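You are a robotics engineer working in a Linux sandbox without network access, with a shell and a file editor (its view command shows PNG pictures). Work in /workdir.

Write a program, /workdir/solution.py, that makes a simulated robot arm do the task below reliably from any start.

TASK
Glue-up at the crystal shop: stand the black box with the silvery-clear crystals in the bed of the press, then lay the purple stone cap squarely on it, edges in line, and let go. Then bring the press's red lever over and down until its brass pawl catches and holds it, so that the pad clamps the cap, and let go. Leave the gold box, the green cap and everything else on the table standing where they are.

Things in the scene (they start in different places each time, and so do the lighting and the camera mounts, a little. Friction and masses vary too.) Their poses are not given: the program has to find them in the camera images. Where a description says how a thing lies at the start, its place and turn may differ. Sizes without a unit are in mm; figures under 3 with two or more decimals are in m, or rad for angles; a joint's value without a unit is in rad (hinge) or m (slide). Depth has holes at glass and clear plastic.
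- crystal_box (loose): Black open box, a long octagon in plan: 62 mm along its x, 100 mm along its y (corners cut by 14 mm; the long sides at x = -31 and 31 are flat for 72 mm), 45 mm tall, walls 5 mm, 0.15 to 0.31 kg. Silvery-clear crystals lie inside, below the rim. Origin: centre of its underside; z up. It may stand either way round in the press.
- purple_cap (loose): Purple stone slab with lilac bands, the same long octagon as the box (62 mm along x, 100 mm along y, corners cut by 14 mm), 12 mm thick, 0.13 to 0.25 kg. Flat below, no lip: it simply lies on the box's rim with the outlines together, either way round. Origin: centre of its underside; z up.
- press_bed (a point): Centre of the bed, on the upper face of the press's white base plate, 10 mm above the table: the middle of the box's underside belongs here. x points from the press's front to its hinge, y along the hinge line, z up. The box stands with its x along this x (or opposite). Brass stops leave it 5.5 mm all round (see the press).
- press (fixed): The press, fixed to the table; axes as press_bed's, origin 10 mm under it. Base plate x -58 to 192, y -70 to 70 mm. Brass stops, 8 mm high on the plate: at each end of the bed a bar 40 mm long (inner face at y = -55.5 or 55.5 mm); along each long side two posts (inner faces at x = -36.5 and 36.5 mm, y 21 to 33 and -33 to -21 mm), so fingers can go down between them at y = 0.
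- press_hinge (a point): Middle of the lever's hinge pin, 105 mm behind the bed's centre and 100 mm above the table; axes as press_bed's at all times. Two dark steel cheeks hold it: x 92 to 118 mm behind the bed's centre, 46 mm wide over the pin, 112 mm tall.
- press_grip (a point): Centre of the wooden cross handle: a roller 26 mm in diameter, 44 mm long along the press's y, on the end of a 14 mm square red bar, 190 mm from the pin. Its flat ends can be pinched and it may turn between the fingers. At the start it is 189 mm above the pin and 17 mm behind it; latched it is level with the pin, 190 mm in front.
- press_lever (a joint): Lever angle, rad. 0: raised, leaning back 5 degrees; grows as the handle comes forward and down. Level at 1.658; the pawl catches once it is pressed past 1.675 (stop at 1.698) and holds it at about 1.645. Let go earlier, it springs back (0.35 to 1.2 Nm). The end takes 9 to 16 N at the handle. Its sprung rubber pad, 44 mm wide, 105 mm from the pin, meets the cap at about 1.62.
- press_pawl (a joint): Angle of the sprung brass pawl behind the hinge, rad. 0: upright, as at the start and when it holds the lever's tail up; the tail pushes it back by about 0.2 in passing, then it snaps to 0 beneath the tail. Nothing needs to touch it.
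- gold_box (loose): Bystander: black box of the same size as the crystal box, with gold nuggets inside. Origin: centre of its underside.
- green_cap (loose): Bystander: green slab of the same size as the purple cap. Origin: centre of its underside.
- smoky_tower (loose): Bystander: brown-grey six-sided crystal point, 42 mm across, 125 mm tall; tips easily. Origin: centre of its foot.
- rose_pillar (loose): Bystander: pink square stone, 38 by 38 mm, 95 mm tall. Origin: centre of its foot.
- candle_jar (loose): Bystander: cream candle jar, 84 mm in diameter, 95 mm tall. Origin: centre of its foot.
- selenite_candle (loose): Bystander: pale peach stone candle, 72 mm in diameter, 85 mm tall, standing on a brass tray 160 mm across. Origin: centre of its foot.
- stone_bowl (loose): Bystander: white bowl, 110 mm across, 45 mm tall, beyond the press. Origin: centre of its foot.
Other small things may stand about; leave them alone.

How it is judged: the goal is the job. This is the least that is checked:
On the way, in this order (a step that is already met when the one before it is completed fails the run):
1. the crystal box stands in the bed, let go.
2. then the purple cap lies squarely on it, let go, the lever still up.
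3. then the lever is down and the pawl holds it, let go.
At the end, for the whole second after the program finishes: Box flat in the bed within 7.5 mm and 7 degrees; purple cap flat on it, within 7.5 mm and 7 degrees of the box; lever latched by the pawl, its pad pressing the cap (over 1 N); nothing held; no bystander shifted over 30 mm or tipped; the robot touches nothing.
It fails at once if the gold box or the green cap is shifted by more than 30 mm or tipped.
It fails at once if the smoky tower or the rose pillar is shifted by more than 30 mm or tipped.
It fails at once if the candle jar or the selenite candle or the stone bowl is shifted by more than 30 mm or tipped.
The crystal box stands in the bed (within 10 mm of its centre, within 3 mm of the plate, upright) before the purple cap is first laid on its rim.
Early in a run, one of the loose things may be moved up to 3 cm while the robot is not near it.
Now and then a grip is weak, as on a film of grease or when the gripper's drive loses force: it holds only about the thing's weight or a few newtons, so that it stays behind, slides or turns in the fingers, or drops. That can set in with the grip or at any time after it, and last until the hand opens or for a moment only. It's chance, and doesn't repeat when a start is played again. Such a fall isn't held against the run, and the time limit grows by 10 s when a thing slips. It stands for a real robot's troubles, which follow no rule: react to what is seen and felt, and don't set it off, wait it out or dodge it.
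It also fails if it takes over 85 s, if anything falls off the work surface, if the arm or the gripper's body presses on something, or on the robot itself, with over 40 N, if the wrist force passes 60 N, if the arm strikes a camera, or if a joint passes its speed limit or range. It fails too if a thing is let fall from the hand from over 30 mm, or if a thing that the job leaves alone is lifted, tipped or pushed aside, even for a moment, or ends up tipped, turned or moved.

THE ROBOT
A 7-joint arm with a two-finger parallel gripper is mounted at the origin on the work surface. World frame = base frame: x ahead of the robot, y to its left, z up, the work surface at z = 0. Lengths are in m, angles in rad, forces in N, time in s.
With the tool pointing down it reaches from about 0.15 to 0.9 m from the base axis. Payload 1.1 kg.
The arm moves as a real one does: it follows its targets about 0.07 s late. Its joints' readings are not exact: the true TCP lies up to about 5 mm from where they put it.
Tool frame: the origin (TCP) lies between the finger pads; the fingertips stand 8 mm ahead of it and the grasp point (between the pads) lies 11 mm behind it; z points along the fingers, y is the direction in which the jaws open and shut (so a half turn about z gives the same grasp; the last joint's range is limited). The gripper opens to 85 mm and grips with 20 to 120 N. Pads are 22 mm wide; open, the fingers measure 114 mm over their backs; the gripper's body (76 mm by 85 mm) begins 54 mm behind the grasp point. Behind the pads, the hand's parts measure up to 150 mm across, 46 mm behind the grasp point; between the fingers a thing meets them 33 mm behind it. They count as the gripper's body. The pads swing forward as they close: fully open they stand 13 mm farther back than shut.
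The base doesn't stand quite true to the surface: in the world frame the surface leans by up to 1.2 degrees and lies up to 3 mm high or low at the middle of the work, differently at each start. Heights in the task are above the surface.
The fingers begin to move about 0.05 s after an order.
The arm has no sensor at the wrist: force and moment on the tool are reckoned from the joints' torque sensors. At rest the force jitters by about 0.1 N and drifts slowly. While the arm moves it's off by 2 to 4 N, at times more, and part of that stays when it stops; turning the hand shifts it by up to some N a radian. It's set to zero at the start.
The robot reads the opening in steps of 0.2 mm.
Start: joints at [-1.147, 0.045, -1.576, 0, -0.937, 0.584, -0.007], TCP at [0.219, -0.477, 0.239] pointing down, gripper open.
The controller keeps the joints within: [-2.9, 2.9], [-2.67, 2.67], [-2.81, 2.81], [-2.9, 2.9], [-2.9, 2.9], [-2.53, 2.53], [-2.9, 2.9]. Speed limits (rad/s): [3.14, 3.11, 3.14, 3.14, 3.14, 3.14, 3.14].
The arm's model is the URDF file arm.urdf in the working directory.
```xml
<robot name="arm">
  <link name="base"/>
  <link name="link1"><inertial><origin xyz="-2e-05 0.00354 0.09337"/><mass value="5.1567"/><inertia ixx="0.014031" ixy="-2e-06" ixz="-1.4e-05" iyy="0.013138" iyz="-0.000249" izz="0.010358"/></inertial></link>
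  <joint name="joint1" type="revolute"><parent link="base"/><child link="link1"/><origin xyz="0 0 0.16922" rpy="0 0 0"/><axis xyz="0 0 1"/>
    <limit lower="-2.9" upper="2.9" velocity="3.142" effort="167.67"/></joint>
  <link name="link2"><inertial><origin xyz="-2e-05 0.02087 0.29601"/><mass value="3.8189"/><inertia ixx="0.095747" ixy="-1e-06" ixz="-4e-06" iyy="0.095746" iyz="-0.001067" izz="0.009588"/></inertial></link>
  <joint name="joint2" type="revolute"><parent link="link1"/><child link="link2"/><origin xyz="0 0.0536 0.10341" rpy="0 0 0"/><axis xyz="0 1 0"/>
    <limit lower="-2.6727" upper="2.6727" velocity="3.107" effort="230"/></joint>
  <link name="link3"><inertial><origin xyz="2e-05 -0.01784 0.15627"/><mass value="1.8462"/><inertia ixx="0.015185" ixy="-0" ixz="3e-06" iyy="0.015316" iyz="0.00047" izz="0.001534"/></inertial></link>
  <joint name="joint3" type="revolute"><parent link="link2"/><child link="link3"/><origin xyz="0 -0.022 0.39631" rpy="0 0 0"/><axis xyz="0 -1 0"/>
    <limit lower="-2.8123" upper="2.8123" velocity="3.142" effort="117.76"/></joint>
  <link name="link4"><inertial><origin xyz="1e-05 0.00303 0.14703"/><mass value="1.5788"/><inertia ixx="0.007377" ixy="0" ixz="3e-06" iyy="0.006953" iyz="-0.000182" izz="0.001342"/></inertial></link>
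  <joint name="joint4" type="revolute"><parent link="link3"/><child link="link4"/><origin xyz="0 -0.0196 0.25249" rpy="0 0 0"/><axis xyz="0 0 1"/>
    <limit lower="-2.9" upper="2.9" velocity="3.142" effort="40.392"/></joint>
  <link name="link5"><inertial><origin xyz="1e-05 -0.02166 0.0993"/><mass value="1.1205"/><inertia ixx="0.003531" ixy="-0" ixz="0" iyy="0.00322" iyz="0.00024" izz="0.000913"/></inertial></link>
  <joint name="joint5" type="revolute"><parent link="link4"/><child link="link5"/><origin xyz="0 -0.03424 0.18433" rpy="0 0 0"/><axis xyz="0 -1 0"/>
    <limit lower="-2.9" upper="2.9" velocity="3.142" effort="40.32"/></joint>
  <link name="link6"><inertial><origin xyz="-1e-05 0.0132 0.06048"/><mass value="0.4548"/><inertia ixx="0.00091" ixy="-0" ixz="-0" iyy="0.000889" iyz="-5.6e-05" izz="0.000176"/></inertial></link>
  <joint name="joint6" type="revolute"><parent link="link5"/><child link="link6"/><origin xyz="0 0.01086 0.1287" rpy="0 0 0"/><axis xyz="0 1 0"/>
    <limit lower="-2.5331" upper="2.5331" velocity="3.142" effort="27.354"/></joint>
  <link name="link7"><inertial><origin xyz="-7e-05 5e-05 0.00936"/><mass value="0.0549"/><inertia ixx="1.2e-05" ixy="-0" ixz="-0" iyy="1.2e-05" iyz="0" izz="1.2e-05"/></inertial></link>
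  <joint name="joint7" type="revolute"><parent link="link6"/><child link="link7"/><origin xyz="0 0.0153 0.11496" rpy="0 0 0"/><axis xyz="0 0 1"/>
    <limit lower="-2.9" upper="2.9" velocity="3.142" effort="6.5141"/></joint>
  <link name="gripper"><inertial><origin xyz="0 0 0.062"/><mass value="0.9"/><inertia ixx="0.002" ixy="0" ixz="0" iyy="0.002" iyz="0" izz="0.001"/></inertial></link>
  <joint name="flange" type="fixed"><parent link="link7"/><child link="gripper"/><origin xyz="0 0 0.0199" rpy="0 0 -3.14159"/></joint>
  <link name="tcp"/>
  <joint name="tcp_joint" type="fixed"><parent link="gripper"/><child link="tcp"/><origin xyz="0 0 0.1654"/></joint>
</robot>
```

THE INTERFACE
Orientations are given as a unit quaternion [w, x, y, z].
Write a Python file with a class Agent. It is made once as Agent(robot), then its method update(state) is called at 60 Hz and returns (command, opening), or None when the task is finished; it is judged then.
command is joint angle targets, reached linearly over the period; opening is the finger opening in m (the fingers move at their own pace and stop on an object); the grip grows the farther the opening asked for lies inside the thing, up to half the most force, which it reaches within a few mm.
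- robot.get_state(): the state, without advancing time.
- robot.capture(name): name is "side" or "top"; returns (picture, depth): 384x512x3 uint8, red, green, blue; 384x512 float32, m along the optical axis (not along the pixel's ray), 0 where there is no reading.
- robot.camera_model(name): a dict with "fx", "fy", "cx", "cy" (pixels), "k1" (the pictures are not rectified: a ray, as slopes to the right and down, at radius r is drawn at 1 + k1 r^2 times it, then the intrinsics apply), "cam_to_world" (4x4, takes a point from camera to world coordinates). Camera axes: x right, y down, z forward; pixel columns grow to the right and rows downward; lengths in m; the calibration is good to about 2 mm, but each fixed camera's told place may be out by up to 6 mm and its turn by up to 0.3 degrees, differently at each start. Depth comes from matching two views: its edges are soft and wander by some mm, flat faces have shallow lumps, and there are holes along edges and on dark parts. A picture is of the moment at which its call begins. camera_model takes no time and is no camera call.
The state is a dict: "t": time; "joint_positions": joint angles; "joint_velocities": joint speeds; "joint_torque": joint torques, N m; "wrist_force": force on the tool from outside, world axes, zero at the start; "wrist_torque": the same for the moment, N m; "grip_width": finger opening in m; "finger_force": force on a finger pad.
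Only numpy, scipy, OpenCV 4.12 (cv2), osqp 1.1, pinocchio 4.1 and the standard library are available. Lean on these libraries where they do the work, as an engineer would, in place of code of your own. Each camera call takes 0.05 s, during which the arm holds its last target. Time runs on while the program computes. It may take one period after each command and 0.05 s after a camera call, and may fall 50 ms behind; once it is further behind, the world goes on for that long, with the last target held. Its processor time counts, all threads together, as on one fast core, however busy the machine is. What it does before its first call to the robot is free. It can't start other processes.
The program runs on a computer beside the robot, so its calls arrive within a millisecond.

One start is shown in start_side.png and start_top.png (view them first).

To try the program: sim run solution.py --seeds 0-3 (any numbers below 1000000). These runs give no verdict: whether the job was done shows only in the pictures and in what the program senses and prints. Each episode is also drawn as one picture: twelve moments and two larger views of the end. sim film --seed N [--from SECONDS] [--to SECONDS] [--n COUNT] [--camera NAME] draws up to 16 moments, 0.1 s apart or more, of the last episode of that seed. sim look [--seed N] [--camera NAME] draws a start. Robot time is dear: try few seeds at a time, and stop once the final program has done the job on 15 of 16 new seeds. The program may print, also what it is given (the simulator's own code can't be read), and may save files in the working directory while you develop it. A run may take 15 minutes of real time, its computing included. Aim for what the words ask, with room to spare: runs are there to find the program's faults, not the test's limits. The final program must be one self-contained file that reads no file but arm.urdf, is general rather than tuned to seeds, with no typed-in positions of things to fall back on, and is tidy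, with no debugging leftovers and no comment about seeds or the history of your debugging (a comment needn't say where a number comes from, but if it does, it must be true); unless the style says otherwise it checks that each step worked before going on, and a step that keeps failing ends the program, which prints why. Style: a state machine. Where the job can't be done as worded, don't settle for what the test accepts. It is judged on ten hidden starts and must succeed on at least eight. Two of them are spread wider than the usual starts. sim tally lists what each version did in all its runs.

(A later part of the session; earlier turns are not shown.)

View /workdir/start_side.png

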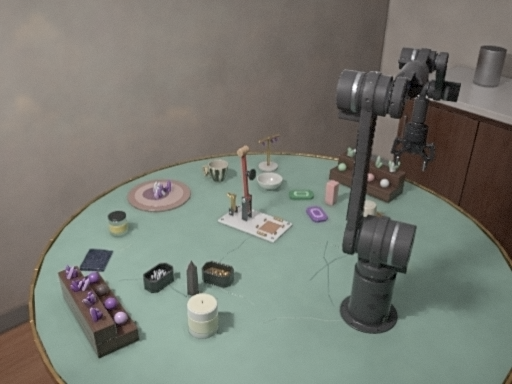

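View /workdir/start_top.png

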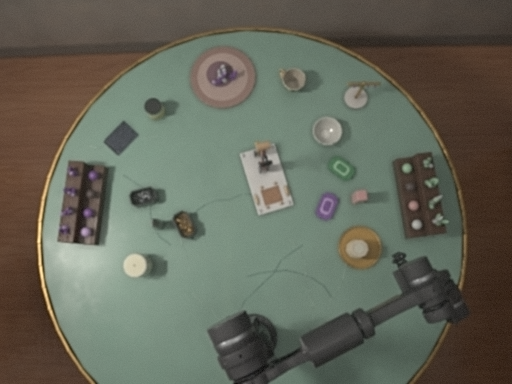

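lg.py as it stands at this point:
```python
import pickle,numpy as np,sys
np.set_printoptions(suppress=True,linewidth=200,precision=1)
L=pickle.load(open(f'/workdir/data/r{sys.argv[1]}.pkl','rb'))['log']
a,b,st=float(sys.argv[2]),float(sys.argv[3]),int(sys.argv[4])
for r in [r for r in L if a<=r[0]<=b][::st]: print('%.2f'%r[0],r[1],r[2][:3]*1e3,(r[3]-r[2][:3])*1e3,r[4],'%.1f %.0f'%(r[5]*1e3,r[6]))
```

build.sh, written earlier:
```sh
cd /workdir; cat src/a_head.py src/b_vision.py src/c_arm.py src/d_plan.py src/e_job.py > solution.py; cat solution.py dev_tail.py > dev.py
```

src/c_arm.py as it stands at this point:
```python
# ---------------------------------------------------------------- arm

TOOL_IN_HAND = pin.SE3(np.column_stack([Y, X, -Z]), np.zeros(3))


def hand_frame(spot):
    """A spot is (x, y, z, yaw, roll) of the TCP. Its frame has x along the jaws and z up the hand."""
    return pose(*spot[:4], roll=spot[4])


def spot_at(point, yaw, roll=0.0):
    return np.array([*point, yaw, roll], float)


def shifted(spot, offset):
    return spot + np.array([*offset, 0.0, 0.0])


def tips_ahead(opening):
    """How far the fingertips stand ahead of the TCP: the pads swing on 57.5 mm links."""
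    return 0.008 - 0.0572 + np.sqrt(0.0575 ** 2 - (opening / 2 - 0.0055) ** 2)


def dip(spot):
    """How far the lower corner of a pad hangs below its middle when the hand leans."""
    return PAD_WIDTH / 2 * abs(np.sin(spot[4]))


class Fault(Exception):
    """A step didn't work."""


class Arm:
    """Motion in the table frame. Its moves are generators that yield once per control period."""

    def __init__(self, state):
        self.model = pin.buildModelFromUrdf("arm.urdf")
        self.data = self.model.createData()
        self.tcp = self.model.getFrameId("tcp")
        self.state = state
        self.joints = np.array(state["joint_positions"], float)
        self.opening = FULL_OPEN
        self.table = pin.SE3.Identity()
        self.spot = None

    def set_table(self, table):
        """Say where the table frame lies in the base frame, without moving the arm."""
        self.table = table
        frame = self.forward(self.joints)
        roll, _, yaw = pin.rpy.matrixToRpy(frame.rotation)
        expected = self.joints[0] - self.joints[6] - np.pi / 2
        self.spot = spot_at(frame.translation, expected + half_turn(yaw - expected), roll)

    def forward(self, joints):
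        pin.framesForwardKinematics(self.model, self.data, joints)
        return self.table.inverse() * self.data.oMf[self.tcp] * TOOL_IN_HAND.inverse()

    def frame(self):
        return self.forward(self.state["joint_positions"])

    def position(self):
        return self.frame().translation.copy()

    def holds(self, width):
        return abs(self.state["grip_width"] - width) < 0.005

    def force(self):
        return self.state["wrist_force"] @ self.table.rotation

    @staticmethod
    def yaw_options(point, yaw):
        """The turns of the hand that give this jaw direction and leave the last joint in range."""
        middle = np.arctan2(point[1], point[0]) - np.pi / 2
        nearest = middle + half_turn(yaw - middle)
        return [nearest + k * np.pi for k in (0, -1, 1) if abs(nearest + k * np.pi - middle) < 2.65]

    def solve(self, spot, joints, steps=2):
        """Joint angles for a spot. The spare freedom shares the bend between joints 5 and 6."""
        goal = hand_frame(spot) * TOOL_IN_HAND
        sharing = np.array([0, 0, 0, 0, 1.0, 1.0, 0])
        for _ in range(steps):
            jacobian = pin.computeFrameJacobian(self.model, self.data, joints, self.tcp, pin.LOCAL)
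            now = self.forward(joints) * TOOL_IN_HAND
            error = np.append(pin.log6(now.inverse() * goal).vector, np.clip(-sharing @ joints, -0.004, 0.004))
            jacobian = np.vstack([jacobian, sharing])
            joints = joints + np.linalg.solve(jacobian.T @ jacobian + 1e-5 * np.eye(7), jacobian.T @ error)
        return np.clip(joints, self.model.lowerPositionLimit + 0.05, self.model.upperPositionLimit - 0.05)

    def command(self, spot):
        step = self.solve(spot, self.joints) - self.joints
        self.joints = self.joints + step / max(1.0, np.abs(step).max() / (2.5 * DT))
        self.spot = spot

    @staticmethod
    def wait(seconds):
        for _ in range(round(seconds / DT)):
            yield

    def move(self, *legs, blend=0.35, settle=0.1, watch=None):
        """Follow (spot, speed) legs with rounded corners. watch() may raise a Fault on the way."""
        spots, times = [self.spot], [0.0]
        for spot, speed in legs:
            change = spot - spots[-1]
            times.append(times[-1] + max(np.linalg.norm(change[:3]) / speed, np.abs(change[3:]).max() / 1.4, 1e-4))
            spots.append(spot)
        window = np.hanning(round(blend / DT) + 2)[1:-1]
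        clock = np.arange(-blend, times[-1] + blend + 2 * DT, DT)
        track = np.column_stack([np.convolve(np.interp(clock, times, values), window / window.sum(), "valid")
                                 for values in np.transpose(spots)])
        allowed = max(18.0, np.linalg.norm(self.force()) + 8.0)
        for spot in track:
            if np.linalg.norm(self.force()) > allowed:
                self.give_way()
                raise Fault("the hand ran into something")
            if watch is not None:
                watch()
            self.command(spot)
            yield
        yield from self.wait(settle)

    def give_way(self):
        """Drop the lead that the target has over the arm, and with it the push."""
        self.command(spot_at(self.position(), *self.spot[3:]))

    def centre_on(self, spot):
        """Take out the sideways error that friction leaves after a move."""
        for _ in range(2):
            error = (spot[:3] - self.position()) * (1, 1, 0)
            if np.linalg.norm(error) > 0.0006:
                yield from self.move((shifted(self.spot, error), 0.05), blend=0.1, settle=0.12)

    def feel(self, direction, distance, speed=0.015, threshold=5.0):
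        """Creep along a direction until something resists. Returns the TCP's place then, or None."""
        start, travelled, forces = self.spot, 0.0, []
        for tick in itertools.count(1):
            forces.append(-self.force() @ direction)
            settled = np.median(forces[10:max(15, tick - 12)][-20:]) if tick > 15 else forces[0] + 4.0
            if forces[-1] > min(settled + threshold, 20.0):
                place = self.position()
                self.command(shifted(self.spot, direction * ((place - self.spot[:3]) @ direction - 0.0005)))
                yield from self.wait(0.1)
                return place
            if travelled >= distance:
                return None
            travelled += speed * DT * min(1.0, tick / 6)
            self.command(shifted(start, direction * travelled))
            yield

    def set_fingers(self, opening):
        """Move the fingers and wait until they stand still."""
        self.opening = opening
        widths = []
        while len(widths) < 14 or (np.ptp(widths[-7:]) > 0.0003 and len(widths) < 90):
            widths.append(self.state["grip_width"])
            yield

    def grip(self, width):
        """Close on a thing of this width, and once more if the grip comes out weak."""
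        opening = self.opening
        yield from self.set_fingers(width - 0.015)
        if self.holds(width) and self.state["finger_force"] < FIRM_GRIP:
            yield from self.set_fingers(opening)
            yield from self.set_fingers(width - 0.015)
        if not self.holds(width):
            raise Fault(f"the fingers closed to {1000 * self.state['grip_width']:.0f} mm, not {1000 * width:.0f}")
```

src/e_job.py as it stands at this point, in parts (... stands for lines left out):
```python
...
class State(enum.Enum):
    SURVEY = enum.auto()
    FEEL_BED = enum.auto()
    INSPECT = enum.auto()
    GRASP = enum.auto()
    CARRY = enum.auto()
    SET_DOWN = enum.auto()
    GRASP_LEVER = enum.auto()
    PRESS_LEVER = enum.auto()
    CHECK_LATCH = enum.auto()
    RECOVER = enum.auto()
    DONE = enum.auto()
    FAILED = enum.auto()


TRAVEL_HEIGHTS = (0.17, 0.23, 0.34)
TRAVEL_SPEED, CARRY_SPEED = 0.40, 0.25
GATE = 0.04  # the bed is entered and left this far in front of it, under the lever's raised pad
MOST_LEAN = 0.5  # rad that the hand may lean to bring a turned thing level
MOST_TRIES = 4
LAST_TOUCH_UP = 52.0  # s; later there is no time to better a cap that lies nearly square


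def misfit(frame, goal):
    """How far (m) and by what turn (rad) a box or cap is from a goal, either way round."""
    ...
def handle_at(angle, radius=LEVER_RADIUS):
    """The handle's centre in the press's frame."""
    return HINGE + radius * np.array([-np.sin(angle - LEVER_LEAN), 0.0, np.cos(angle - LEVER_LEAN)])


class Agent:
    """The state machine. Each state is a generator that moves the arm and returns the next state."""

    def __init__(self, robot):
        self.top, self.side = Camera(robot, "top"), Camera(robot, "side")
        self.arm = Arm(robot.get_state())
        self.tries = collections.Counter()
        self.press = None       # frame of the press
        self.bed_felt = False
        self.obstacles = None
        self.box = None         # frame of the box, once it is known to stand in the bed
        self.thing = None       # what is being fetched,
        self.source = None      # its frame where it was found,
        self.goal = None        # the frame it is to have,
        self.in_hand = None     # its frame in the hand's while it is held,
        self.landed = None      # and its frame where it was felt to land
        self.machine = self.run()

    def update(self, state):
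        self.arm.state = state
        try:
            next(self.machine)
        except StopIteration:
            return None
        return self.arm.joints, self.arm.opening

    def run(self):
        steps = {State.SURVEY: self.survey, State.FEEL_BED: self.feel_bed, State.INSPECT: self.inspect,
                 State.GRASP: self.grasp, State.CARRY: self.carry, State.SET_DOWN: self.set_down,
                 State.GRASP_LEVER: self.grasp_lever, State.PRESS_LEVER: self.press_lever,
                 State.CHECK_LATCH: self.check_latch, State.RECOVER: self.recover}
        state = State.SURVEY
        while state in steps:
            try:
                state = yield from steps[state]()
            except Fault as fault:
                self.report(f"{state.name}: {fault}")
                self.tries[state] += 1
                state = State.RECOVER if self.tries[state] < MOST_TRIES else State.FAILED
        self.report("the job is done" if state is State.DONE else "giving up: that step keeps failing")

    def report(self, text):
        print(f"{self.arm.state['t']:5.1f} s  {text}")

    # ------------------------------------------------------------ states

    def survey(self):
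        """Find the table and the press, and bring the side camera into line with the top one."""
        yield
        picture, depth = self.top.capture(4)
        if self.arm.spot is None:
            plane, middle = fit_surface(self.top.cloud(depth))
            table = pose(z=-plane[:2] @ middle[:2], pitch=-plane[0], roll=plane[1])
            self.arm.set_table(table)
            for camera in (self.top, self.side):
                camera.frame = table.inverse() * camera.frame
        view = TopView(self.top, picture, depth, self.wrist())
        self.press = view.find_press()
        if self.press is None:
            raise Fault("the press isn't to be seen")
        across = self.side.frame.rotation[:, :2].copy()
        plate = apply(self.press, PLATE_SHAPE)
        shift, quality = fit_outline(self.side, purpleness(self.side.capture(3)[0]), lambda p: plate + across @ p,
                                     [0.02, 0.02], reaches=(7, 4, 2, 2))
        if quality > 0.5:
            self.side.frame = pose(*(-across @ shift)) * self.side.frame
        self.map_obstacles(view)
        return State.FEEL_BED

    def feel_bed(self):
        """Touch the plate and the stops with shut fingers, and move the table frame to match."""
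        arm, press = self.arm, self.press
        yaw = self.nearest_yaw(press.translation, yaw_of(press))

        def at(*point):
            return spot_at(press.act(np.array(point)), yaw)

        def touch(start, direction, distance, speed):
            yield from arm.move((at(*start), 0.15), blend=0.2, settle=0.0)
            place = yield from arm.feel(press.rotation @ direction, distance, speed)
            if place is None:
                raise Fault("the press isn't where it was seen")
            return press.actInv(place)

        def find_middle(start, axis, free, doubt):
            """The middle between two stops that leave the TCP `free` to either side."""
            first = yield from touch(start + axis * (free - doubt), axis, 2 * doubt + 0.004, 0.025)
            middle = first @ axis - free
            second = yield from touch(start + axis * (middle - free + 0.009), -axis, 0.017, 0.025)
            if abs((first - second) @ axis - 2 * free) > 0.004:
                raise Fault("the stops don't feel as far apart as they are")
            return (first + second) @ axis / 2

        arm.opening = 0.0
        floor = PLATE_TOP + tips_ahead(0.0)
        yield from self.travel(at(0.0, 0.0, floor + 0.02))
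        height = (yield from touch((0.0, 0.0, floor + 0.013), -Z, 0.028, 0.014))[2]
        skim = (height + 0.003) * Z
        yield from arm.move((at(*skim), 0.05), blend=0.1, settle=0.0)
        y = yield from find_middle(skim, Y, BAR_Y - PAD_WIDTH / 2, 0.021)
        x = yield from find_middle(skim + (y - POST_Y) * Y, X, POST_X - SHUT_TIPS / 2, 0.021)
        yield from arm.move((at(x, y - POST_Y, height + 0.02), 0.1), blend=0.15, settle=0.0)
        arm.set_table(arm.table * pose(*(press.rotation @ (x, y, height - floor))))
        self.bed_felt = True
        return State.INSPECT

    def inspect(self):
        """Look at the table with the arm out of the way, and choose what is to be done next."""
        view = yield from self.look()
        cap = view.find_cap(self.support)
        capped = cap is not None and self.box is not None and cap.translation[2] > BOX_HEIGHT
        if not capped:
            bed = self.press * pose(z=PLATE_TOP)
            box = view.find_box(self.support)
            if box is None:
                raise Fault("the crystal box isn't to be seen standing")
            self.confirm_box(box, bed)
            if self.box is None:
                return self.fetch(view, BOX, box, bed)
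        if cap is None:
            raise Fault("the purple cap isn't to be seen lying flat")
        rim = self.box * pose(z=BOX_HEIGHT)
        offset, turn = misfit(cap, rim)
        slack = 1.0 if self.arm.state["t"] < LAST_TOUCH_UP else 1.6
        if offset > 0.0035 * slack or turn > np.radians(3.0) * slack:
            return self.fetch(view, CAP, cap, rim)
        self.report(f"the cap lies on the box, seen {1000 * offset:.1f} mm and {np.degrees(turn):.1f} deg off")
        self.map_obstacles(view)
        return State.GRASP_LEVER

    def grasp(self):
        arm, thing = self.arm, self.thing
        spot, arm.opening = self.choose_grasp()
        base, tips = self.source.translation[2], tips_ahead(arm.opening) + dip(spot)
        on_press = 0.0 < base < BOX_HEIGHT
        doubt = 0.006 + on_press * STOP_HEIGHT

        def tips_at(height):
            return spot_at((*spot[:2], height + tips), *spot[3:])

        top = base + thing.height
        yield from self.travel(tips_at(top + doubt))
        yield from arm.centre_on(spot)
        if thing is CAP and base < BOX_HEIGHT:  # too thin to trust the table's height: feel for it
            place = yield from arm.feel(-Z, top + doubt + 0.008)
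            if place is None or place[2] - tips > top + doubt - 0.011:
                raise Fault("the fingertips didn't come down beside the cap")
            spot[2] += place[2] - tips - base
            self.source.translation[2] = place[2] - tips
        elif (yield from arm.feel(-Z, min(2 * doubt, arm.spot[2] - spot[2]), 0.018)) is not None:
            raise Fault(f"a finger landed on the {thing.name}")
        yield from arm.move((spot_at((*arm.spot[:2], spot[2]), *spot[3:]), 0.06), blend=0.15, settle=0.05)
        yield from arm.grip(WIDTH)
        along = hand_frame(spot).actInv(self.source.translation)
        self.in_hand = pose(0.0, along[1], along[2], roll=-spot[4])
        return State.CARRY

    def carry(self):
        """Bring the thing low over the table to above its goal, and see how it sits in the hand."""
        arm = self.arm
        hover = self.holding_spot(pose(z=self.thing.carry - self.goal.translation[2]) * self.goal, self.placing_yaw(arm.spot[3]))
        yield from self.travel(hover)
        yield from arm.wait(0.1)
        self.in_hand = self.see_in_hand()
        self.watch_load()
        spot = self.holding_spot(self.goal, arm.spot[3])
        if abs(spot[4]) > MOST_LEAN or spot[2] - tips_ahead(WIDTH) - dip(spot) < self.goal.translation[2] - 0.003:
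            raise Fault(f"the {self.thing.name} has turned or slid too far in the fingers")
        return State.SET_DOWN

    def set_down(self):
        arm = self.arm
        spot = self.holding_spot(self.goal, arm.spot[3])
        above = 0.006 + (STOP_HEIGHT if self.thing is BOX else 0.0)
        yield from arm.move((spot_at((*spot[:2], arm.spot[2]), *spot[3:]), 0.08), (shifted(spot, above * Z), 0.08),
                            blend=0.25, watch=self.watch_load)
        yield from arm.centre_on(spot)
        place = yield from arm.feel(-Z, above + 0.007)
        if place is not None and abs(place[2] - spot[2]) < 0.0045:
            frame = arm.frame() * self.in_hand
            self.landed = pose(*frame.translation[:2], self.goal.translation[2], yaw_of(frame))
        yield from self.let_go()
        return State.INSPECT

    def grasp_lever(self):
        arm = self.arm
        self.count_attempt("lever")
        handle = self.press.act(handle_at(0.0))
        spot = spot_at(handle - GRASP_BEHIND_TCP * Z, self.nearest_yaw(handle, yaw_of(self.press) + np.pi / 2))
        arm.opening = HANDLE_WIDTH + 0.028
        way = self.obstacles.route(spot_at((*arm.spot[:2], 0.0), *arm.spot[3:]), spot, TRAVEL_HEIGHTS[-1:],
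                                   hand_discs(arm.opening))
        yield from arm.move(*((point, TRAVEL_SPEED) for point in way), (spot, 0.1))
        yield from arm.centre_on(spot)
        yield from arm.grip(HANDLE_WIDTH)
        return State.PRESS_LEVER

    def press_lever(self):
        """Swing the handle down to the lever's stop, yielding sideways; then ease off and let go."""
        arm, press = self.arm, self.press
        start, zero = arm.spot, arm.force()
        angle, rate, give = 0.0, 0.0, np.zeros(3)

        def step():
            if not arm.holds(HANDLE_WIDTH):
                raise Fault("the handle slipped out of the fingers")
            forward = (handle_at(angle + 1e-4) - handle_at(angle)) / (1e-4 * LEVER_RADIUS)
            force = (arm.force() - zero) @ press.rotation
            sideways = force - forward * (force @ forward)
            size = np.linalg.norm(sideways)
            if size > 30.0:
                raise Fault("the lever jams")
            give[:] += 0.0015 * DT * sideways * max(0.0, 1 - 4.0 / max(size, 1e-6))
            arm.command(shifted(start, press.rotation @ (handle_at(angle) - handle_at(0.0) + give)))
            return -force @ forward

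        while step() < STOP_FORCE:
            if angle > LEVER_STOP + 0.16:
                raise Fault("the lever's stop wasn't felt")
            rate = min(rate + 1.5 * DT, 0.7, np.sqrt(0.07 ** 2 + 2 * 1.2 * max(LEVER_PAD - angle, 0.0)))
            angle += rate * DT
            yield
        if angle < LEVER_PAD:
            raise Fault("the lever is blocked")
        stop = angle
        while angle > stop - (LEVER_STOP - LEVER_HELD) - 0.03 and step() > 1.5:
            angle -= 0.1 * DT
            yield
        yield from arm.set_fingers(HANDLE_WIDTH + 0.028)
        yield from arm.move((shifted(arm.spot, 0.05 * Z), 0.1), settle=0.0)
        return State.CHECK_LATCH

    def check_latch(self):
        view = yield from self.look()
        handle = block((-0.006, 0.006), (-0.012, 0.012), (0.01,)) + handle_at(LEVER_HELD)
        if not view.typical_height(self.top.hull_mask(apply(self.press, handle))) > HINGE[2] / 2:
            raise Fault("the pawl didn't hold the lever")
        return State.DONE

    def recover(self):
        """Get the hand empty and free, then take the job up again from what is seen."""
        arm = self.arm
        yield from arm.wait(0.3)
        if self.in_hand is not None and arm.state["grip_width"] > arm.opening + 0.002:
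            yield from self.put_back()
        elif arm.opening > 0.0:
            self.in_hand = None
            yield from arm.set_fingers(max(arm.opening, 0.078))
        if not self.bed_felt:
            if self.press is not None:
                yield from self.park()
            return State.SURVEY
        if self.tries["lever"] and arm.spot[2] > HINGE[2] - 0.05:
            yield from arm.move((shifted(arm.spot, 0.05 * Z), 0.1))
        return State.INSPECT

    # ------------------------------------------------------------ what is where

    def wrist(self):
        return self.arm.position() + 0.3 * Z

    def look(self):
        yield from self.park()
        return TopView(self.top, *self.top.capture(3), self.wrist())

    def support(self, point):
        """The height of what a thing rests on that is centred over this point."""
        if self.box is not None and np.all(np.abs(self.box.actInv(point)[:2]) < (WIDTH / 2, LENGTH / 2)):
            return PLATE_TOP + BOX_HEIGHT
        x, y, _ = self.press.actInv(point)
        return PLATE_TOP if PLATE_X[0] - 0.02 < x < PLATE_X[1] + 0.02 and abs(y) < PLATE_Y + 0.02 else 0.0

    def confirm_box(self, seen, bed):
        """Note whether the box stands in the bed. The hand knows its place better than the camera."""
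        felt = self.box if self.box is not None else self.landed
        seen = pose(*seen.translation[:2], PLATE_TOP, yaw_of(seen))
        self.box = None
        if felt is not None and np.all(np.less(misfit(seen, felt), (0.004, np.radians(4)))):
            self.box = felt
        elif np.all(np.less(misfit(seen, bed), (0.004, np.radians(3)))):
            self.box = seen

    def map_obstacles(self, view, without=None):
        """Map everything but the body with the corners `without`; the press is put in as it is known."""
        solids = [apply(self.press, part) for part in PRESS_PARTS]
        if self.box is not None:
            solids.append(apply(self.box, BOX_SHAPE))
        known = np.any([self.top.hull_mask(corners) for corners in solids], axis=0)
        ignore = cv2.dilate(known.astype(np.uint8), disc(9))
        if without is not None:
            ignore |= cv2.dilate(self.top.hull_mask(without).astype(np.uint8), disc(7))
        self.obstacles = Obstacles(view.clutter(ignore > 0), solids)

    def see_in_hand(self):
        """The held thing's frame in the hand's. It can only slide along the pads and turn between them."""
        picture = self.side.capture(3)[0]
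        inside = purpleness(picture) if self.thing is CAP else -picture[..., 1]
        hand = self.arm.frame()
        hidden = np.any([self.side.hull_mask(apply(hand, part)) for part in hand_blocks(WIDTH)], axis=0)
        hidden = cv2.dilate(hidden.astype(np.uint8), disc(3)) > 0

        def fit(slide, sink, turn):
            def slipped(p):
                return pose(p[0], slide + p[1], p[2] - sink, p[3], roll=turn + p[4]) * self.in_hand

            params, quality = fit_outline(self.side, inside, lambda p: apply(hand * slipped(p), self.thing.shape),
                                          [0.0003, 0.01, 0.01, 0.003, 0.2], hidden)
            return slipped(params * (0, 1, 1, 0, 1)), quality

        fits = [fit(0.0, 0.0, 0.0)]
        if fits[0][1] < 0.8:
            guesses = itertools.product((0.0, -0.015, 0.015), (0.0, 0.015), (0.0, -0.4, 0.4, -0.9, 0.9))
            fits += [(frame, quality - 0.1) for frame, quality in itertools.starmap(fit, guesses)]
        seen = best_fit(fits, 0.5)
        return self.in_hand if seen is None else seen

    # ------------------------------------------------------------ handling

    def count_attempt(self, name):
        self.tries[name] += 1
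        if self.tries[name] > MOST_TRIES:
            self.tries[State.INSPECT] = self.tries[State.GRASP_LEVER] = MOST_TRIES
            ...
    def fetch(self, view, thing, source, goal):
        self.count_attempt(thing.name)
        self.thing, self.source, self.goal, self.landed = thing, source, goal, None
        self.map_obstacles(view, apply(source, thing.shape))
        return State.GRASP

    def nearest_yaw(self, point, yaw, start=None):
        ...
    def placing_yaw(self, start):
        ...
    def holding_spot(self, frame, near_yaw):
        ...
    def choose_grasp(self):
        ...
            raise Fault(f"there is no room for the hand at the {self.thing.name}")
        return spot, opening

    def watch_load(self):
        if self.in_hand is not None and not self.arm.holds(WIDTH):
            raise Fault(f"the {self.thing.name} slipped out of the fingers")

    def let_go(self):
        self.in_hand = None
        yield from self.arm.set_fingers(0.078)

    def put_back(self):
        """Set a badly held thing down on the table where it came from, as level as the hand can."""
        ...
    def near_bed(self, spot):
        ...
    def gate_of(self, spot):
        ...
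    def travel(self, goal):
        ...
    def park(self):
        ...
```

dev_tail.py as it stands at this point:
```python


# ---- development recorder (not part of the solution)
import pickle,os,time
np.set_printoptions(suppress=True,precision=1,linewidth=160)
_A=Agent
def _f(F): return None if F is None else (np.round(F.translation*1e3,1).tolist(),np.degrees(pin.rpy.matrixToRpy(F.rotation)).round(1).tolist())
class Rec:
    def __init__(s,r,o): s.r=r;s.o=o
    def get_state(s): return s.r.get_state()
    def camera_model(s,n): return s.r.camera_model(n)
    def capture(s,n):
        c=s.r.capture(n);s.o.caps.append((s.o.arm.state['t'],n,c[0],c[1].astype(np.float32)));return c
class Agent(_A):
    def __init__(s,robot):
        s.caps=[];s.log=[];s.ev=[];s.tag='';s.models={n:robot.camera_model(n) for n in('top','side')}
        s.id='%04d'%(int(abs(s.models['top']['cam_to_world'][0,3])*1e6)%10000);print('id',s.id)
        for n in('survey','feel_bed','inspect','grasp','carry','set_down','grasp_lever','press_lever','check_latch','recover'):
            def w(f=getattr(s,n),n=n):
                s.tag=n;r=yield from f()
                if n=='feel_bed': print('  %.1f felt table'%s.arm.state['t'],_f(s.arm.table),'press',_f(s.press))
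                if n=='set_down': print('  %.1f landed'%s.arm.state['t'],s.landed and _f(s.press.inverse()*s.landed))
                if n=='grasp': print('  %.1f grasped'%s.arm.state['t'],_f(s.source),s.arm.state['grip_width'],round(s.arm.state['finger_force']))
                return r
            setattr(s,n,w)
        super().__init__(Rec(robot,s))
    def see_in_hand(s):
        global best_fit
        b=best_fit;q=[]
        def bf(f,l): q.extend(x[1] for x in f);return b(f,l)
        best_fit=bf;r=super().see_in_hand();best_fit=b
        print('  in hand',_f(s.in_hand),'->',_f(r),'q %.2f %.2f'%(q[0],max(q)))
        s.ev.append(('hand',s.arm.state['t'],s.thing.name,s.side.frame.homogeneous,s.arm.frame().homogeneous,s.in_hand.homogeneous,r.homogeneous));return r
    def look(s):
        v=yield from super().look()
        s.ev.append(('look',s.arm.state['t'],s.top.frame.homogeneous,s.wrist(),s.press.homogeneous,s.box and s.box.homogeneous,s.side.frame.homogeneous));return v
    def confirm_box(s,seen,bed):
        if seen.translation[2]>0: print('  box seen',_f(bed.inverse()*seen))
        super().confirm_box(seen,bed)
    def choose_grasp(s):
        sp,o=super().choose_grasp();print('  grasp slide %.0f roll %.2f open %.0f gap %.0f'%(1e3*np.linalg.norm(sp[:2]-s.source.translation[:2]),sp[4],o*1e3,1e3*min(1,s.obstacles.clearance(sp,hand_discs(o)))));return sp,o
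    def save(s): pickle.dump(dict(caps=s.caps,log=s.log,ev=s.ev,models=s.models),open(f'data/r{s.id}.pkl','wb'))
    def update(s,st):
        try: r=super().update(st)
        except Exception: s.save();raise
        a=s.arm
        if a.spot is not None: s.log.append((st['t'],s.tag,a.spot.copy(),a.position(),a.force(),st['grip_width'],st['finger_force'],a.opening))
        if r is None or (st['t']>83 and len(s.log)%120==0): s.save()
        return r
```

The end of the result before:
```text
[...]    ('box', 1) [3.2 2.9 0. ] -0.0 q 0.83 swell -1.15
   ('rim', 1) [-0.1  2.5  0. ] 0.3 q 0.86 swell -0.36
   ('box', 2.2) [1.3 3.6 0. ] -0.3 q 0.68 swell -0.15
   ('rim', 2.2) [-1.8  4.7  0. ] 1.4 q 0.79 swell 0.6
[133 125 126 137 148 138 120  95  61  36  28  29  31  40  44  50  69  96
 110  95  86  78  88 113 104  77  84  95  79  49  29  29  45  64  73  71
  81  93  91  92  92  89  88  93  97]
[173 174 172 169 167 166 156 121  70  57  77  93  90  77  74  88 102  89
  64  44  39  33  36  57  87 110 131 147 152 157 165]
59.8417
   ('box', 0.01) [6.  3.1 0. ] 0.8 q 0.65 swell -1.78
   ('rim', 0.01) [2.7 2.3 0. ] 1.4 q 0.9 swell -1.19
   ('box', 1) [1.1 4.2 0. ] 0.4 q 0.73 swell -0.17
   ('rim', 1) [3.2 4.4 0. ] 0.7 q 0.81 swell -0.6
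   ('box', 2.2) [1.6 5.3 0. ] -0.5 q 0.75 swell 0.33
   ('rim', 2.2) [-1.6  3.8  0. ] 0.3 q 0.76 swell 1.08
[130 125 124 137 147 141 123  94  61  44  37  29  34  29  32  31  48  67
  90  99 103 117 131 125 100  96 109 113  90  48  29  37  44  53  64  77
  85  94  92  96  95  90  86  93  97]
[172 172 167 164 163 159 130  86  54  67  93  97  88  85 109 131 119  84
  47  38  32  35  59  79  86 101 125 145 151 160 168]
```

```bash
cd /workdir; python3 lg.py 2291 31.3 34 4; python3 lg.py 2291 0 11 12
```

```text
31.30 set_down [555.3 -41.9  65.3] [ 0.9 -0.5  1. ] [ 2.2 -0.1 -0.9] 61.0 68
31.37 set_down [555.3 -40.3  64.1] [ 0.8 -2.1  2.2] [ 2.  -0.4 -0.8] 61.0 68
31.43 set_down [555.3 -39.1  60.6] [ 0.9 -2.1  5.6] [ 2.4 -0.6 -0.4] 61.0 68
31.50 set_down [555.3 -38.9  55.5] [ 0.4 -0.5  8.9] [ 1.7 -0.8  0.1] 61.0 68
31.57 set_down [555.3 -38.9  50.4] [-0.2 -0.   9.1] [ 1.2 -0.3 -0.3] 61.0 68
31.63 set_down [555.3 -38.9  47.2] [-0.4 -0.3  6.1] [ 1.1 -0.6 -0.1] 61.0 68
31.70 set_down [555.3 -38.9  46.3] [-1.3 -0.3  1.8] [ 2.3 -0.5 -1.8] 61.0 68
31.77 set_down [555.3 -38.9  46.2] [-1.8 -0.3 -0.6] [ 1.6 -0.3 -1.7] 61.0 68
31.83 set_down [555.3 -38.9  46.2] [-1.3 -0.4 -0.7] [ 2.3 -0.4 -0.6] 61.0 68
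31.90 set_down [555.3 -38.9  46.2] [-1.  -0.4 -0.7] [ 2.3 -0.8 -1. ] 61.0 68
31.97 set_down [556.  -38.6  46.2] [-1.6 -0.6 -0.7] [ 2.2 -0.7 -1.1] 61.0 68
32.03 set_down [556.4 -38.5  46.2] [-1.9 -0.6 -0.7] [ 2.4 -0.6 -0.8] 61.0 68
32.10 set_down [556.4 -38.5  46.2] [-2.  -0.6 -1. ] [ 2.3 -0.7 -1.1] 61.0 68
32.17 set_down [556.4 -38.5  46.2] [-2.  -0.6 -1.1] [ 2.2 -0.8 -0.9] 61.0 68
32.23 set_down [556.6 -38.4  46.2] [-2.2 -0.7 -1.1] [ 2.2 -0.8 -1. ] 61.0 68
32.30 set_down [557.3 -38.3  46.2] [-2.8 -0.9 -1.1] [ 2.  -0.8 -1.1] 61.0 68
32.37 set_down [557.4 -38.3  46.2] [-1.7 -0.7 -0.8] [ 1.6 -0.3 -0.8] 61.0 68
32.43 set_down [557.4 -38.3  46.2] [-0.9 -0.5 -0.5] [ 2.  -0.3 -1.7] 61.0 68
32.50 set_down [557.4 -38.3  46.1] [-0.6 -0.4 -0.3] [ 1.5 -0.3 -1.9] 61.0 68
32.57 set_down [557.4 -38.3  45.4] [-0.4 -0.2  0.5] [ 1.6 -0.6 -1.6] 61.0 68
32.63 set_down [557.4 -38.3  44.4] [-0.  -0.2  1.2] [ 1.5 -1.3 -1.4] 61.0 68
32.70 set_down [557.4 -38.3  43.4] [ 0.4 -0.2  1.5] [ 1.7 -0.9 -1.2] 61.0 68
32.77 set_down [557.4 -38.3  42.4] [ 0.7 -0.2  1.7] [ 1.4 -0.9 -0.4] 61.0 68
32.83 set_down [557.4 -38.3  41.4] [ 1.1 -0.2  2. ] [ 0.6 -0.7 -0.4] 61.0 68
32.90 set_down [557.4 -38.3  40.4] [ 1.5 -0.2  2.2] [ 0.2 -0.7 -0.3] 61.0 68
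32.97 set_down [557.4 -38.3  39.4] [ 1.9 -0.1  2.6] [ 0.1 -1.  -0.2] 61.0 68
33.03 set_down [557.4 -38.3  38.4] [ 2.3 -0.2  2.8] [ 0.4 -0.6  0.1] 61.0 68
33.10 set_down [557.4 -38.3  37.4] [ 2.1 -0.2  2.6] [ 0.5 -0.3  0.5] 61.0 68
33.17 set_down [557.4 -38.3  36.4] [ 1.4 -0.1  2.2] [ 1.2 -0.2 -0.1] 61.0 68
33.23 set_down [557.4 -38.3  35.4] [ 0.9 -0.1  1.8] [ 1.3 -0.7 -0.1] 61.0 68
33.30 set_down [557.4 -38.3  34.4] [ 0.6 -0.1  1.6] [ 1.9 -0.4 -0.3] 61.0 68
33.37 set_down [557.4 -38.3  33.4] [ 0.4 -0.1  1.4] [ 2.3 -0.2 -0.2] 61.0 68
33.43 set_down [557.4 -38.3  32.4] [ 0.3 -0.1  1.3] [ 2.2 -0.4 -0. ] 61.0 68
33.50 set_down [557.4 -38.3  31.4] [ 0.2 -0.1  1.3] [ 1.8  0.2 -0.6] 61.0 68
33.57 set_down [557.4 -38.3  30.4] [ 0.1 -0.   1.2] [ 1.7 -0.1 -1. ] 61.0 68
33.63 set_down [557.4 -38.3  31.5] [ 0.3  0.1 -0.6] [0.5 0.9 8.7] 61.0 69
33.70 set_down [557.4 -38.3  31.5] [ 0.3  0.1 -0.6] [0.3 0.3 8.8] 61.0 69
33.77 set_down [557.4 -38.3  31.5] [ 0.3  0.1 -0.6] [0.3 0.3 8.7] 61.0 69
33.83 set_down [557.4 -38.3  31.5] [ 0.2  0.1 -0.7] [ 2.2 -0.2  1. ] 69.1 0
33.90 set_down [557.4 -38.3  31.5] [ 0.2  0.1 -0.7] [ 1.7 -0.5  1. ] 77.4 0
33.97 set_down [557.4 -38.3  31.5] [ 0.2  0.1 -0.7] [ 1.5 -0.6  0.6] 77.9 0
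0.02 feel_bed [ 219.1 -473.5  245.4] [ 0.  0. -0.] [ 0.  0. -0.] 85.5 0
0.63 feel_bed [ 219.1 -473.5  238.2] [ 0.5 -1.2  6.5] [ 0.3 -0.2  0.5] 65.9 0
0.83 feel_bed [ 219.1 -473.5  202.1] [ 0.6 -1.6 18.9] [-0.6  1.3  1.9] 35.5 0
1.03 feel_bed [ 230.8 -456.6  172.3] [-10.1 -14.5  11. ] [-0.5 -1.   0.5] 4.2 0
1.23 feel_bed [ 273.4 -394.5  170. ] [-21.2 -28.   -1.8] [ 0.1 -1.4 -1.5] 0.0 0
1.43 feel_bed [ 318.7 -328.6  170. ] [-19.1 -28.7   0.6] [-0.2  0.4 -0.5] 0.0 0
1.63 feel_bed [ 364.  -262.6  170. ] [-17.6 -29.3   0.9] [ 1.5 -0.7 -0.6] 0.0 0
1.83 feel_bed [ 409.3 -196.7  170. ] [-18.3 -28.4   0.4] [ 1.1 -0.4 -0.8] 0.0 0
2.03 feel_bed [ 454.6 -130.7  170. ] [-19.9 -27.7   0.3] [ 1.   0.3 -1.7] 0.0 0
2.23 feel_bed [498.7 -66.5 169. ] [-19.7 -26.1   1.3] [-0.3 -0.3 -1. ] 0.0 0
2.43 feel_bed [515.3 -42.4 143.6] [-3.5 -2.9 15.6] [ 1.2  0.8 -0.5] 0.0 0
2.63 feel_bed [515.3 -42.3 103.6] [ 0.1 -0.5 17.9] [ 3.2 -0.9 -0.5] 0.0 0
2.83 feel_bed [521.9 -42.3  75.7] [-6.5 -1.   6.6] [ 1.2 -1.  -0.9] 0.0 0
3.03 feel_bed [542.9 -42.3  73.9] [-12.3  -0.7  -3. ] [ 2.6 -0.2 -1.7] 0.0 0
3.23 feel_bed [555.  -42.3  64. ] [-1.1 -0.4  7. ] [ 2.7 -1.6  0.4] 0.0 0
3.43 feel_bed [555.3 -42.3  43.6] [ 3.1 -0.3  9.7] [ 1.  -1.1 -0.4] 0.0 0
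3.63 feel_bed [555.3 -42.3  38. ] [-0.3  0.  -0. ] [ 0.8 -0.6 -1.5] 0.0 0
3.83 feel_bed [555.3 -42.3  38. ] [ 0.1  0.  -0.3] [ 0.8 -0.4 -1.2] 0.0 0
4.03 feel_bed [555.3 -42.3  31.1] [ 1.4 -0.1  4. ] [ 0.8  0.5 -0.4] 0.0 0
4.23 feel_bed [555.3 -42.3  29.5] [-0.1 -0.   1. ] [ 1.9  0.3 -0.4] 0.0 0
4.43 feel_bed [555.3 -42.3  26.7] [ 0.2 -0.1  1.3] [ 1.5  0.3 -1.4] 0.0 0
4.63 feel_bed [555.3 -42.3  23.9] [-0.  -0.1  1.1] [ 1.2 -0.3 -0.5] 0.0 0
4.83 feel_bed [555.3 -42.3  21.1] [0.  0.  1.1] [ 1.3 -0.4 -0.6] 0.0 0
5.03 feel_bed [555.3 -42.3  20.6] [ 0.  -0.  -0.5] [-2.8 -0.8 18.1] 0.0 10
5.23 feel_bed [555.3 -42.3  23. ] [ 0. -0. -3.] [-2.9 -0.7 16.5] 0.0 9
5.43 feel_bed [555.3 -37.7  23.1] [ 0.  -4.6 -3. ] [-1.5 -7.   5. ] 0.0 3
5.63 feel_bed [555.3 -18.9  23.1] [ 0.6 -4.2 -2.9] [ 0.8  0.2 -1.5] 0.0 0
5.83 feel_bed [555.3 -16.6  23.1] [ 0.7 -0.7 -1.1] [ 1.9 -1.4 -1.6] 0.0 0
6.03 feel_bed [555.3 -11.6  23.1] [ 0.6 -2.  -0.1] [ 2.2 -1.2 -1.5] 0.0 0
6.23 feel_bed [555.3  -6.6  23.1] [ 0.1 -1.8 -0.1] [ 2.6 -1.6 -1.9] 0.0 0
6.43 feel_bed [555.3  -1.6  23.1] [ 0.1 -1.7 -0. ] [ 2.7 -1.  -1.2] 0.0 0
6.63 feel_bed [555.3  -3.4  23.1] [0.1 0.8 0. ] [ 2.6 -3.7 -1.3] 0.0 1
6.83 feel_bed [555.3 -26.8  23.1] [-0.1 13.9  0.1] [ 1.5  0.9 -2.1] 0.0 0
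7.03 feel_bed [555.3 -56.8  23.1] [-2.  11.6  0.5] [ 1.4 -1.1 -2.2] 0.0 0
7.23 feel_bed [555.3 -81.7  23.1] [-0.7  6.6  0.4] [ 2.8  0.8 -1.4] 0.0 0
7.43 feel_bed [555.3 -84.   23.1] [-0.4  0.1 -0.1] [ 2.6 -0.8 -1.6] 0.0 0
7.63 feel_bed [555.3 -89.   23.1] [0.  2.7 0. ] [ 3.1  0.2 -1.7] 0.0 0
7.83 feel_bed [555.3 -90.9  23.1] [-0.  -0.5 -0. ] [ 4.4  8.9 -0.7] -0.0 4
8.03 feel_bed [556.1 -89.3  23.1] [-0.8 -1.9 -0. ] [ 3.7  0.3 -1.4] 0.0 0
8.23 feel_bed [564.3 -74.1  23.1] [-2.1 -4.5  0.1] [ 1.5 -1.2  0.2] 0.0 0
8.43 feel_bed [566.6 -74.   23.1] [-1.8  0.9 -0.2] [ 0.4 -1.8  0.8] 0.0 0
8.63 feel_bed [571.6 -74.   23.1] [-1.8  0.1  0.1] [ 0.7 -1.3 -0.1] 0.0 0
8.83 feel_bed [576.6 -74.   23.1] [-2.  -0.4 -0. ] [ 0.9 -0.6 -0.2] 0.0 0
9.03 feel_bed [576.6 -74.   23.1] [ 0.5 -0.3 -0.3] [-4.6 -1.9  5.4] -0.0 3
9.23 feel_bed [571.9 -74.   23.1] [ 4.5 -0.2 -0.9] [ 1.1 -1.4  0.2] 0.0 0
9.43 feel_bed [542.9 -74.   23.1] [12.2  1.6 -0.9] [ 0.8 -0.9 -1.2] 0.0 0
9.63 feel_bed [526.1 -74.   23.1] [ 1.1  1.7 -0.2] [ 0.6 -1.2 -0.8] 0.0 0
9.83 feel_bed [523.4 -73.9  23.1] [2.5 0.5 0.2] [ 2.1 -2.4 -0.1] 0.0 0
10.03 feel_bed [518.4 -73.9  23.1] [ 2.  -0.1 -0.4] [ 0.9 -2.5 -0.1] 0.0 0
10.23 feel_bed [513.4 -73.9  23.1] [ 3.5 -0.5  0.1] [ 6.7 -0.6 -3.5] -0.0 2
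10.43 feel_bed [518.5 -73.9  23.7] [-1.3 -0.5 -0.1] [ 2.3 -1.8 -0. ] 0.0 0
10.63 feel_bed [534.8 -74.   33. ] [-7.8 -1.5 -3.7] [ 1.9 -1.8 -0.1] 0.0 0
10.83 feel_bed [547.  -74.   40.1] [-1.4 -1.  -0.9] [ 1.5 -0.5  1. ] 0.0 0
```

```bash
cd /workdir; python3 - <<'E'
s=open('src/c_arm.py').read()
a=s.index("    def centre_on");b=s.index("    def feel(")
s=s[:a]+'''    def arrive(self, tolerance=0.001):
        """Wait, briefly, for the arm to overcome its friction and reach the height it was sent to."""
        for _ in range(40):
            if abs(self.position()[2] - self.spot[2]) < tolerance:
                return
            yield

'''+s[b:]
s=s.replace("else forces[0] + 4.0","else max(forces[0], 0.0) + 4.0")
s=s.replace('''        start, travelled, forces = self.spot, 0.0, []
''','''        start, travelled, forces = self.spot, 0.0, []
        free_moment = self.state["wrist_torque"].copy()
''').replace('''                place = self.position()
''','''                place, self.felt_moment = self.position(), self.state["wrist_torque"] - free_moment
''').replace("        self.spot = None\n","        self.spot = None\n        self.felt_moment = np.zeros(3)  # of the last contact\n")
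open('src/c_arm.py','w').write(s)

s=open('src/e_job.py').read()
a=s.index("        def at(*point)");b=s.index("    def inspect(")
s=s[:a]+'''        arm.opening = 0.0
        floor = PLATE_TOP + tips_ahead(0.0)
        yield from self.travel(spot_at(press.act((floor + 0.015) * Z), yaw))
        place = yield from arm.feel(-Z, 0.03, 0.014)
        if place is None:
            raise Fault("the plate wasn't felt")
        skim = (place[2] + SKIM) * Z
        y = yield from self.feel_middle(skim, Y, BAR_Y - PAD_WIDTH / 2, 0.021)
        x = None if y is None else (yield from self.feel_middle(skim + (y - POST_Y) * Y, X, POST_X - SHUT_TIPS / 2, 0.021))
        if x is None:
            raise Fault("the stops weren't felt where they were seen")
        yield from arm.move((shifted(arm.spot, press.rotation @ (0.004, 0.0, 0.0)), 0.1), blend=0.1, settle=0.05)
        arm.set_table(arm.table * pose(*(press.rotation @ (x, y, place[2] - floor))))
        self.bed_felt = True
        return State.INSPECT

'''+s[b:]
s=s.replace("yaw_of(press))\n\n        arm.opening","yaw_of(press))\n        arm.opening")
s=s.replace("        yield from arm.centre_on(spot)\n","")
s=s.replace("blend=0.15, settle=0.05)\n        yield from arm.grip(WIDTH)","blend=0.15, settle=0.05)\n        yield from arm.arrive()\n        yield from arm.grip(WIDTH)")
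a=s.index("    def set_down(");b=s.index("    def grasp_lever(")
s=s[:a]+'''    def set_down(self):
        """Lower the thing until it is felt to land, and let go. The box is centred on the way."""
        arm = self.arm
        spot = self.holding_spot(self.goal, arm.spot[3])
        above = 0.008 + (STOP_HEIGHT if self.thing is BOX else 0.0)
        yield from arm.move((spot_at((*spot[:2], arm.spot[2]), *spot[3:]), 0.08), (shifted(spot, above * Z), 0.08),
                            blend=0.25, watch=self.watch_load)
        place = yield from arm.feel(-Z, above + 0.007)
        if self.thing is BOX:
            yield from self.seat_box(place, spot[2])
        yield from self.let_go()
        return State.INSPECT

'''+s[b:]
s=s.replace('''    def let_go(self):''','''    def feel_middle(self, start, axis, free, doubt):
        """The middle between two stops that leave the TCP `free` to either side, or None.

        All is in the press's frame; `start` is within `doubt` of the middle along the axis.
        """
        def touch(point, direction, distance):
            yield from self.arm.move((spot_at(self.press.act(point), *self.arm.spot[3:]), 0.15), blend=0.15, settle=0.0)
            yield from self.arm.arrive(0.0015)
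            place = yield from self.arm.feel(self.press.rotation @ direction, distance, 0.025)
            return np.nan if place is None else self.press.actInv(place) @ axis

        yield from self.arm.move((spot_at((*self.arm.spot[:2], start[2]), *self.arm.spot[3:]), 0.05), blend=0.1, settle=0.0)
        first = yield from touch(start + axis * (free - doubt), axis, 2 * doubt + 0.005)
        if np.isnan(first):
            return None
        second = yield from touch(start + axis * (first - start @ axis - 2 * free + 0.007), -axis, 0.015)
        return (first + second) / 2 if abs(first - second - 2 * free) < 0.004 else None

    def seat_box(self, place, height):
        """The box has touched down with the TCP at `place`: get it off a stop, and into the bed's middle."""
        arm, press = self.arm, self.press
        for _ in range(2):
            if place is not None and place[2] > height + STOP_HEIGHT / 2:
                away = -np.sign(arm.felt_moment @ press.rotation @ X) * 0.005 * press.rotation @ Y
                yield from arm.move((shifted(arm.spot, SKIM * Z), 0.05), (shifted(arm.spot, SKIM * Z + away), 0.05),
                                    blend=0.1, settle=0.2)
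                place = yield from arm.feel(-Z, arm.spot[2] - height + 0.007)
        if place is None:
            return
        start = press.actInv(spot_at((*arm.spot[:2], place[2] + SKIM), 0.0)[:3])
        free = BAR_Y - LENGTH / 2
        y = yield from self.feel_middle(start, Y, free, free)
        middle = start if y is None else start + (y - start[1]) * Y
        yield from arm.move((spot_at(press.act(middle), *arm.spot[3:]), 0.05), blend=0.15)
        yield from arm.feel(-Z, SKIM + 0.004)
        if y is not None:
            x, centre, _ = press.actInv(arm.position())
            self.landed = press * pose(x, centre - y, PLATE_TOP)

    def let_go(self):''')
s=s.replace("press.actInv(spot_at((*arm.spot[:2], place[2] + SKIM), 0.0)[:3])","press.actInv(np.append(arm.spot[:2], place[2] + SKIM))")
a=s.index("    def confirm_box(");b=s.index("    def map_obstacles(")
s=s[:a]+s[b:]
s=s.replace('''            self.confirm_box(box, bed)
            if self.box is None:
                return self.fetch(view, BOX, box, bed)
''','''            if self.box is None or np.any(np.greater(misfit(box, self.box), BOX_SEEN_WITHIN)):
                self.box = None
                return self.fetch(view, BOX, box, self.press * pose(z=PLATE_TOP))
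''').replace("            bed = self.press * pose(z=PLATE_TOP)\n","")
s=s.replace("self.landed = press *","self.box = press *").replace("self.thing, self.source, self.goal, self.landed = thing, source, goal, None","self.thing, self.source, self.goal = thing, source, goal")
s=s.replace('''        self.goal = None        # the frame it is to have,
        self.in_hand = None     # its frame in the hand's while it is held,
        self.landed = None      # and its frame where it was felt to land
''','''        self.goal = None        # the frame it is to have,
        self.in_hand = None     # and its frame in the hand's while it is held
''').replace("once it is known to stand","once it has been felt to stand")
s=s.replace("MOST_LEAN =","SKIM = 0.0035  # height over the plate at which the stops are felt\nBOX_SEEN_WITHIN = (0.009, np.radians(7))  # the glossy box's outline is seen only roughly\nMOST_LEAN =",1)
a=s.index("        def fit(slide, sink, turn)");b=s.index("    # ------------------------------------------------------------ handling")
s=s[:a]+'''        def fit(slide=0.0, sink=0.0, turn=0.0, spread=(0.01, 0.01, 0.2)):
            def slipped(p):
                return pose(0.0, slide + p[0], p[1] - sink, roll=turn + p[2]) * self.in_hand

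            params, quality = fit_outline(self.side, inside, lambda p: apply(hand * slipped(p), self.thing.shape),
                                          spread, hidden)
            return slipped(params), quality

        fits = [fit(spread=(0.01, 0.0005, 0.002))]  # as it was gripped, unless something else fits much better
        if fits[0][1] < 0.85:
            guesses = itertools.product((0.0, -0.015, 0.015), (0.0, 0.015), (0.0, -0.4, 0.4, -0.9, 0.9))
            fits += [(frame, quality - 0.12) for frame, quality in itertools.starmap(fit, guesses)]
        seen = best_fit(fits, 0.45)
        return self.in_hand if seen is None else seen

'''+s[b:]
open('src/e_job.py','w').write(s)
s=open('dev_tail.py').read()
a=s.index("    def confirm_box");b=s.index("    def choose_grasp")
s=s[:a]+'''    def feel_middle(s,start,axis,free,doubt):
        r=yield from super().feel_middle(start,axis,free,doubt)
        if free<.01: print('  box was off by',r and round(1e3*(start@axis-r),1))
        return r
'''+s[b:]
s=s.replace("s.landed and _f(s.press.inverse()*s.landed))","s.box and _f(s.press.inverse()*s.box))")
open('dev_tail.py','w').write(s)
E
sh build.sh; sim run dev.py --seeds 0-1
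```

```text
seed 0: ran (82.28 s, 1.1 s of it while the program computed)
  peaks (forces smoothed over 0.04 s; joint_speed as a share of its limit): {'wrist_N': 47.0, 'joint_speed': 0.46}
  printed:
    id 2291
      10.4 felt table ([-8.3, -4.6, 1.2], [0.7, -0.0, 0.0]) press ([555.3, -42.3, 0.0], [0.0, 0.0, -0.0])
      grasp slide 0 roll 0.00 open 85 gap 90
      17.2 grasped ([509.6, 162.2, 0.0], [0.0, -0.0, 158.3]) 0.061005 67
      in hand ([0.0, 0.0, -20.3], [0.0, -0.0, 0.0]) -> ([0.0, 2.9, -10.2], [17.0, -0.0, 0.0]) q 0.54 0.55
     20.4 s  SET_DOWN: the hand ran into something
      grasp slide 0 roll 0.00 open 85 gap 88
      30.1 grasped ([511.9, 162.8, 0.0], [0.0, -0.0, 159.7]) 0.06125 66
      in hand ([0.0, 0.0, -20.3], [0.0, -0.0, 0.0]) -> ([0.0, 3.1, -20.4], [0.0, -0.0, 0.0]) q 0.73 0.73
      box was off by 3.3
      37.4 landed ([-0.2, -0.0, 10.0], [0.0, -0.0, 0.0])
      grasp slide 0 roll 0.00 open 85 gap 51
      45.8 grasped ([558.5, 425.4, -0.4], [0.0, -0.0, 145.9]) 0.06027 68
      in hand ([0.0, 0.0, -3.8], [0.0, -0.0, 0.0]) -> ([0.0, 0.8, 10.4], [-52.4, -0.0, 0.0]) q 0.64 0.69
     49.3 s  CARRY: the purple cap has turned or slid too far in the fingers
      grasp slide 0 roll 0.00 open 85 gap 56
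      61.8 grasped ([557.5, 427.8, -0.4], [0.0, -0.0, 147.3]) 0.06027 68
      in hand ([0.0, 0.0, -3.8], [0.0, -0.0, 0.0]) -> ([0.0, -3.9, -14.4], [-3.1, -0.0, 0.0]) q 0.46 0.71
      67.4 landed ([-0.2, -0.0, 10.0], [0.0, -0.0, 0.0])
     69.6 s  the cap lies on the box, seen 0.8 mm and 0.6 deg off
     80.8 s  the job is done
seed 1: ran (52.53 s, 0.76 s of it while the program computed)
  peaks (forces smoothed over 0.04 s; joint_speed as a share of its limit): {'wrist_N': 41.22, 'joint_speed': 0.44}
  printed:
    id 1844
      10.9 felt table ([1.7, -14.7, 7.0], [0.2, 1.0, 0.0]) press ([482.9, 66.2, 0.0], [0.0, 0.0, -6.4])
      grasp slide 0 roll 0.00 open 85 gap 57
      17.8 grasped ([561.5, 293.0, 0.0], [0.0, -0.0, 169.6]) 0.061005 68
      in hand ([0.0, 0.0, -20.3], [0.0, -0.0, 0.0]) -> ([0.0, 0.7, -20.5], [0.0, -0.0, 0.0]) q 0.83 0.83
      box was off by 1.5
      25.3 landed ([0.3, 0.1, 10.0], [0.0, -0.0, 0.0])
      grasp slide 8 roll 0.00 open 76 gap 12
      32.8 grasped ([447.1, -410.5, 2.5], [0.0, -0.0, 168.0]) 0.06027 67
      in hand ([0.0, 8.0, -3.8], [0.0, -0.0, 0.0]) -> ([0.0, 12.3, -7.8], [12.8, -0.0, 0.0]) q 0.58 0.65
      38.3 landed ([0.3, 0.1, 10.0], [0.0, -0.0, 0.0])
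     40.3 s  the cap lies on the box, seen 2.5 mm and 2.2 deg off
     51.1 s  the job is done
seed 0 drawn, picture: /workdir/pics/film_12_0.png
seed 1 drawn, picture: /workdir/pics/film_12_1.png
2 run
```

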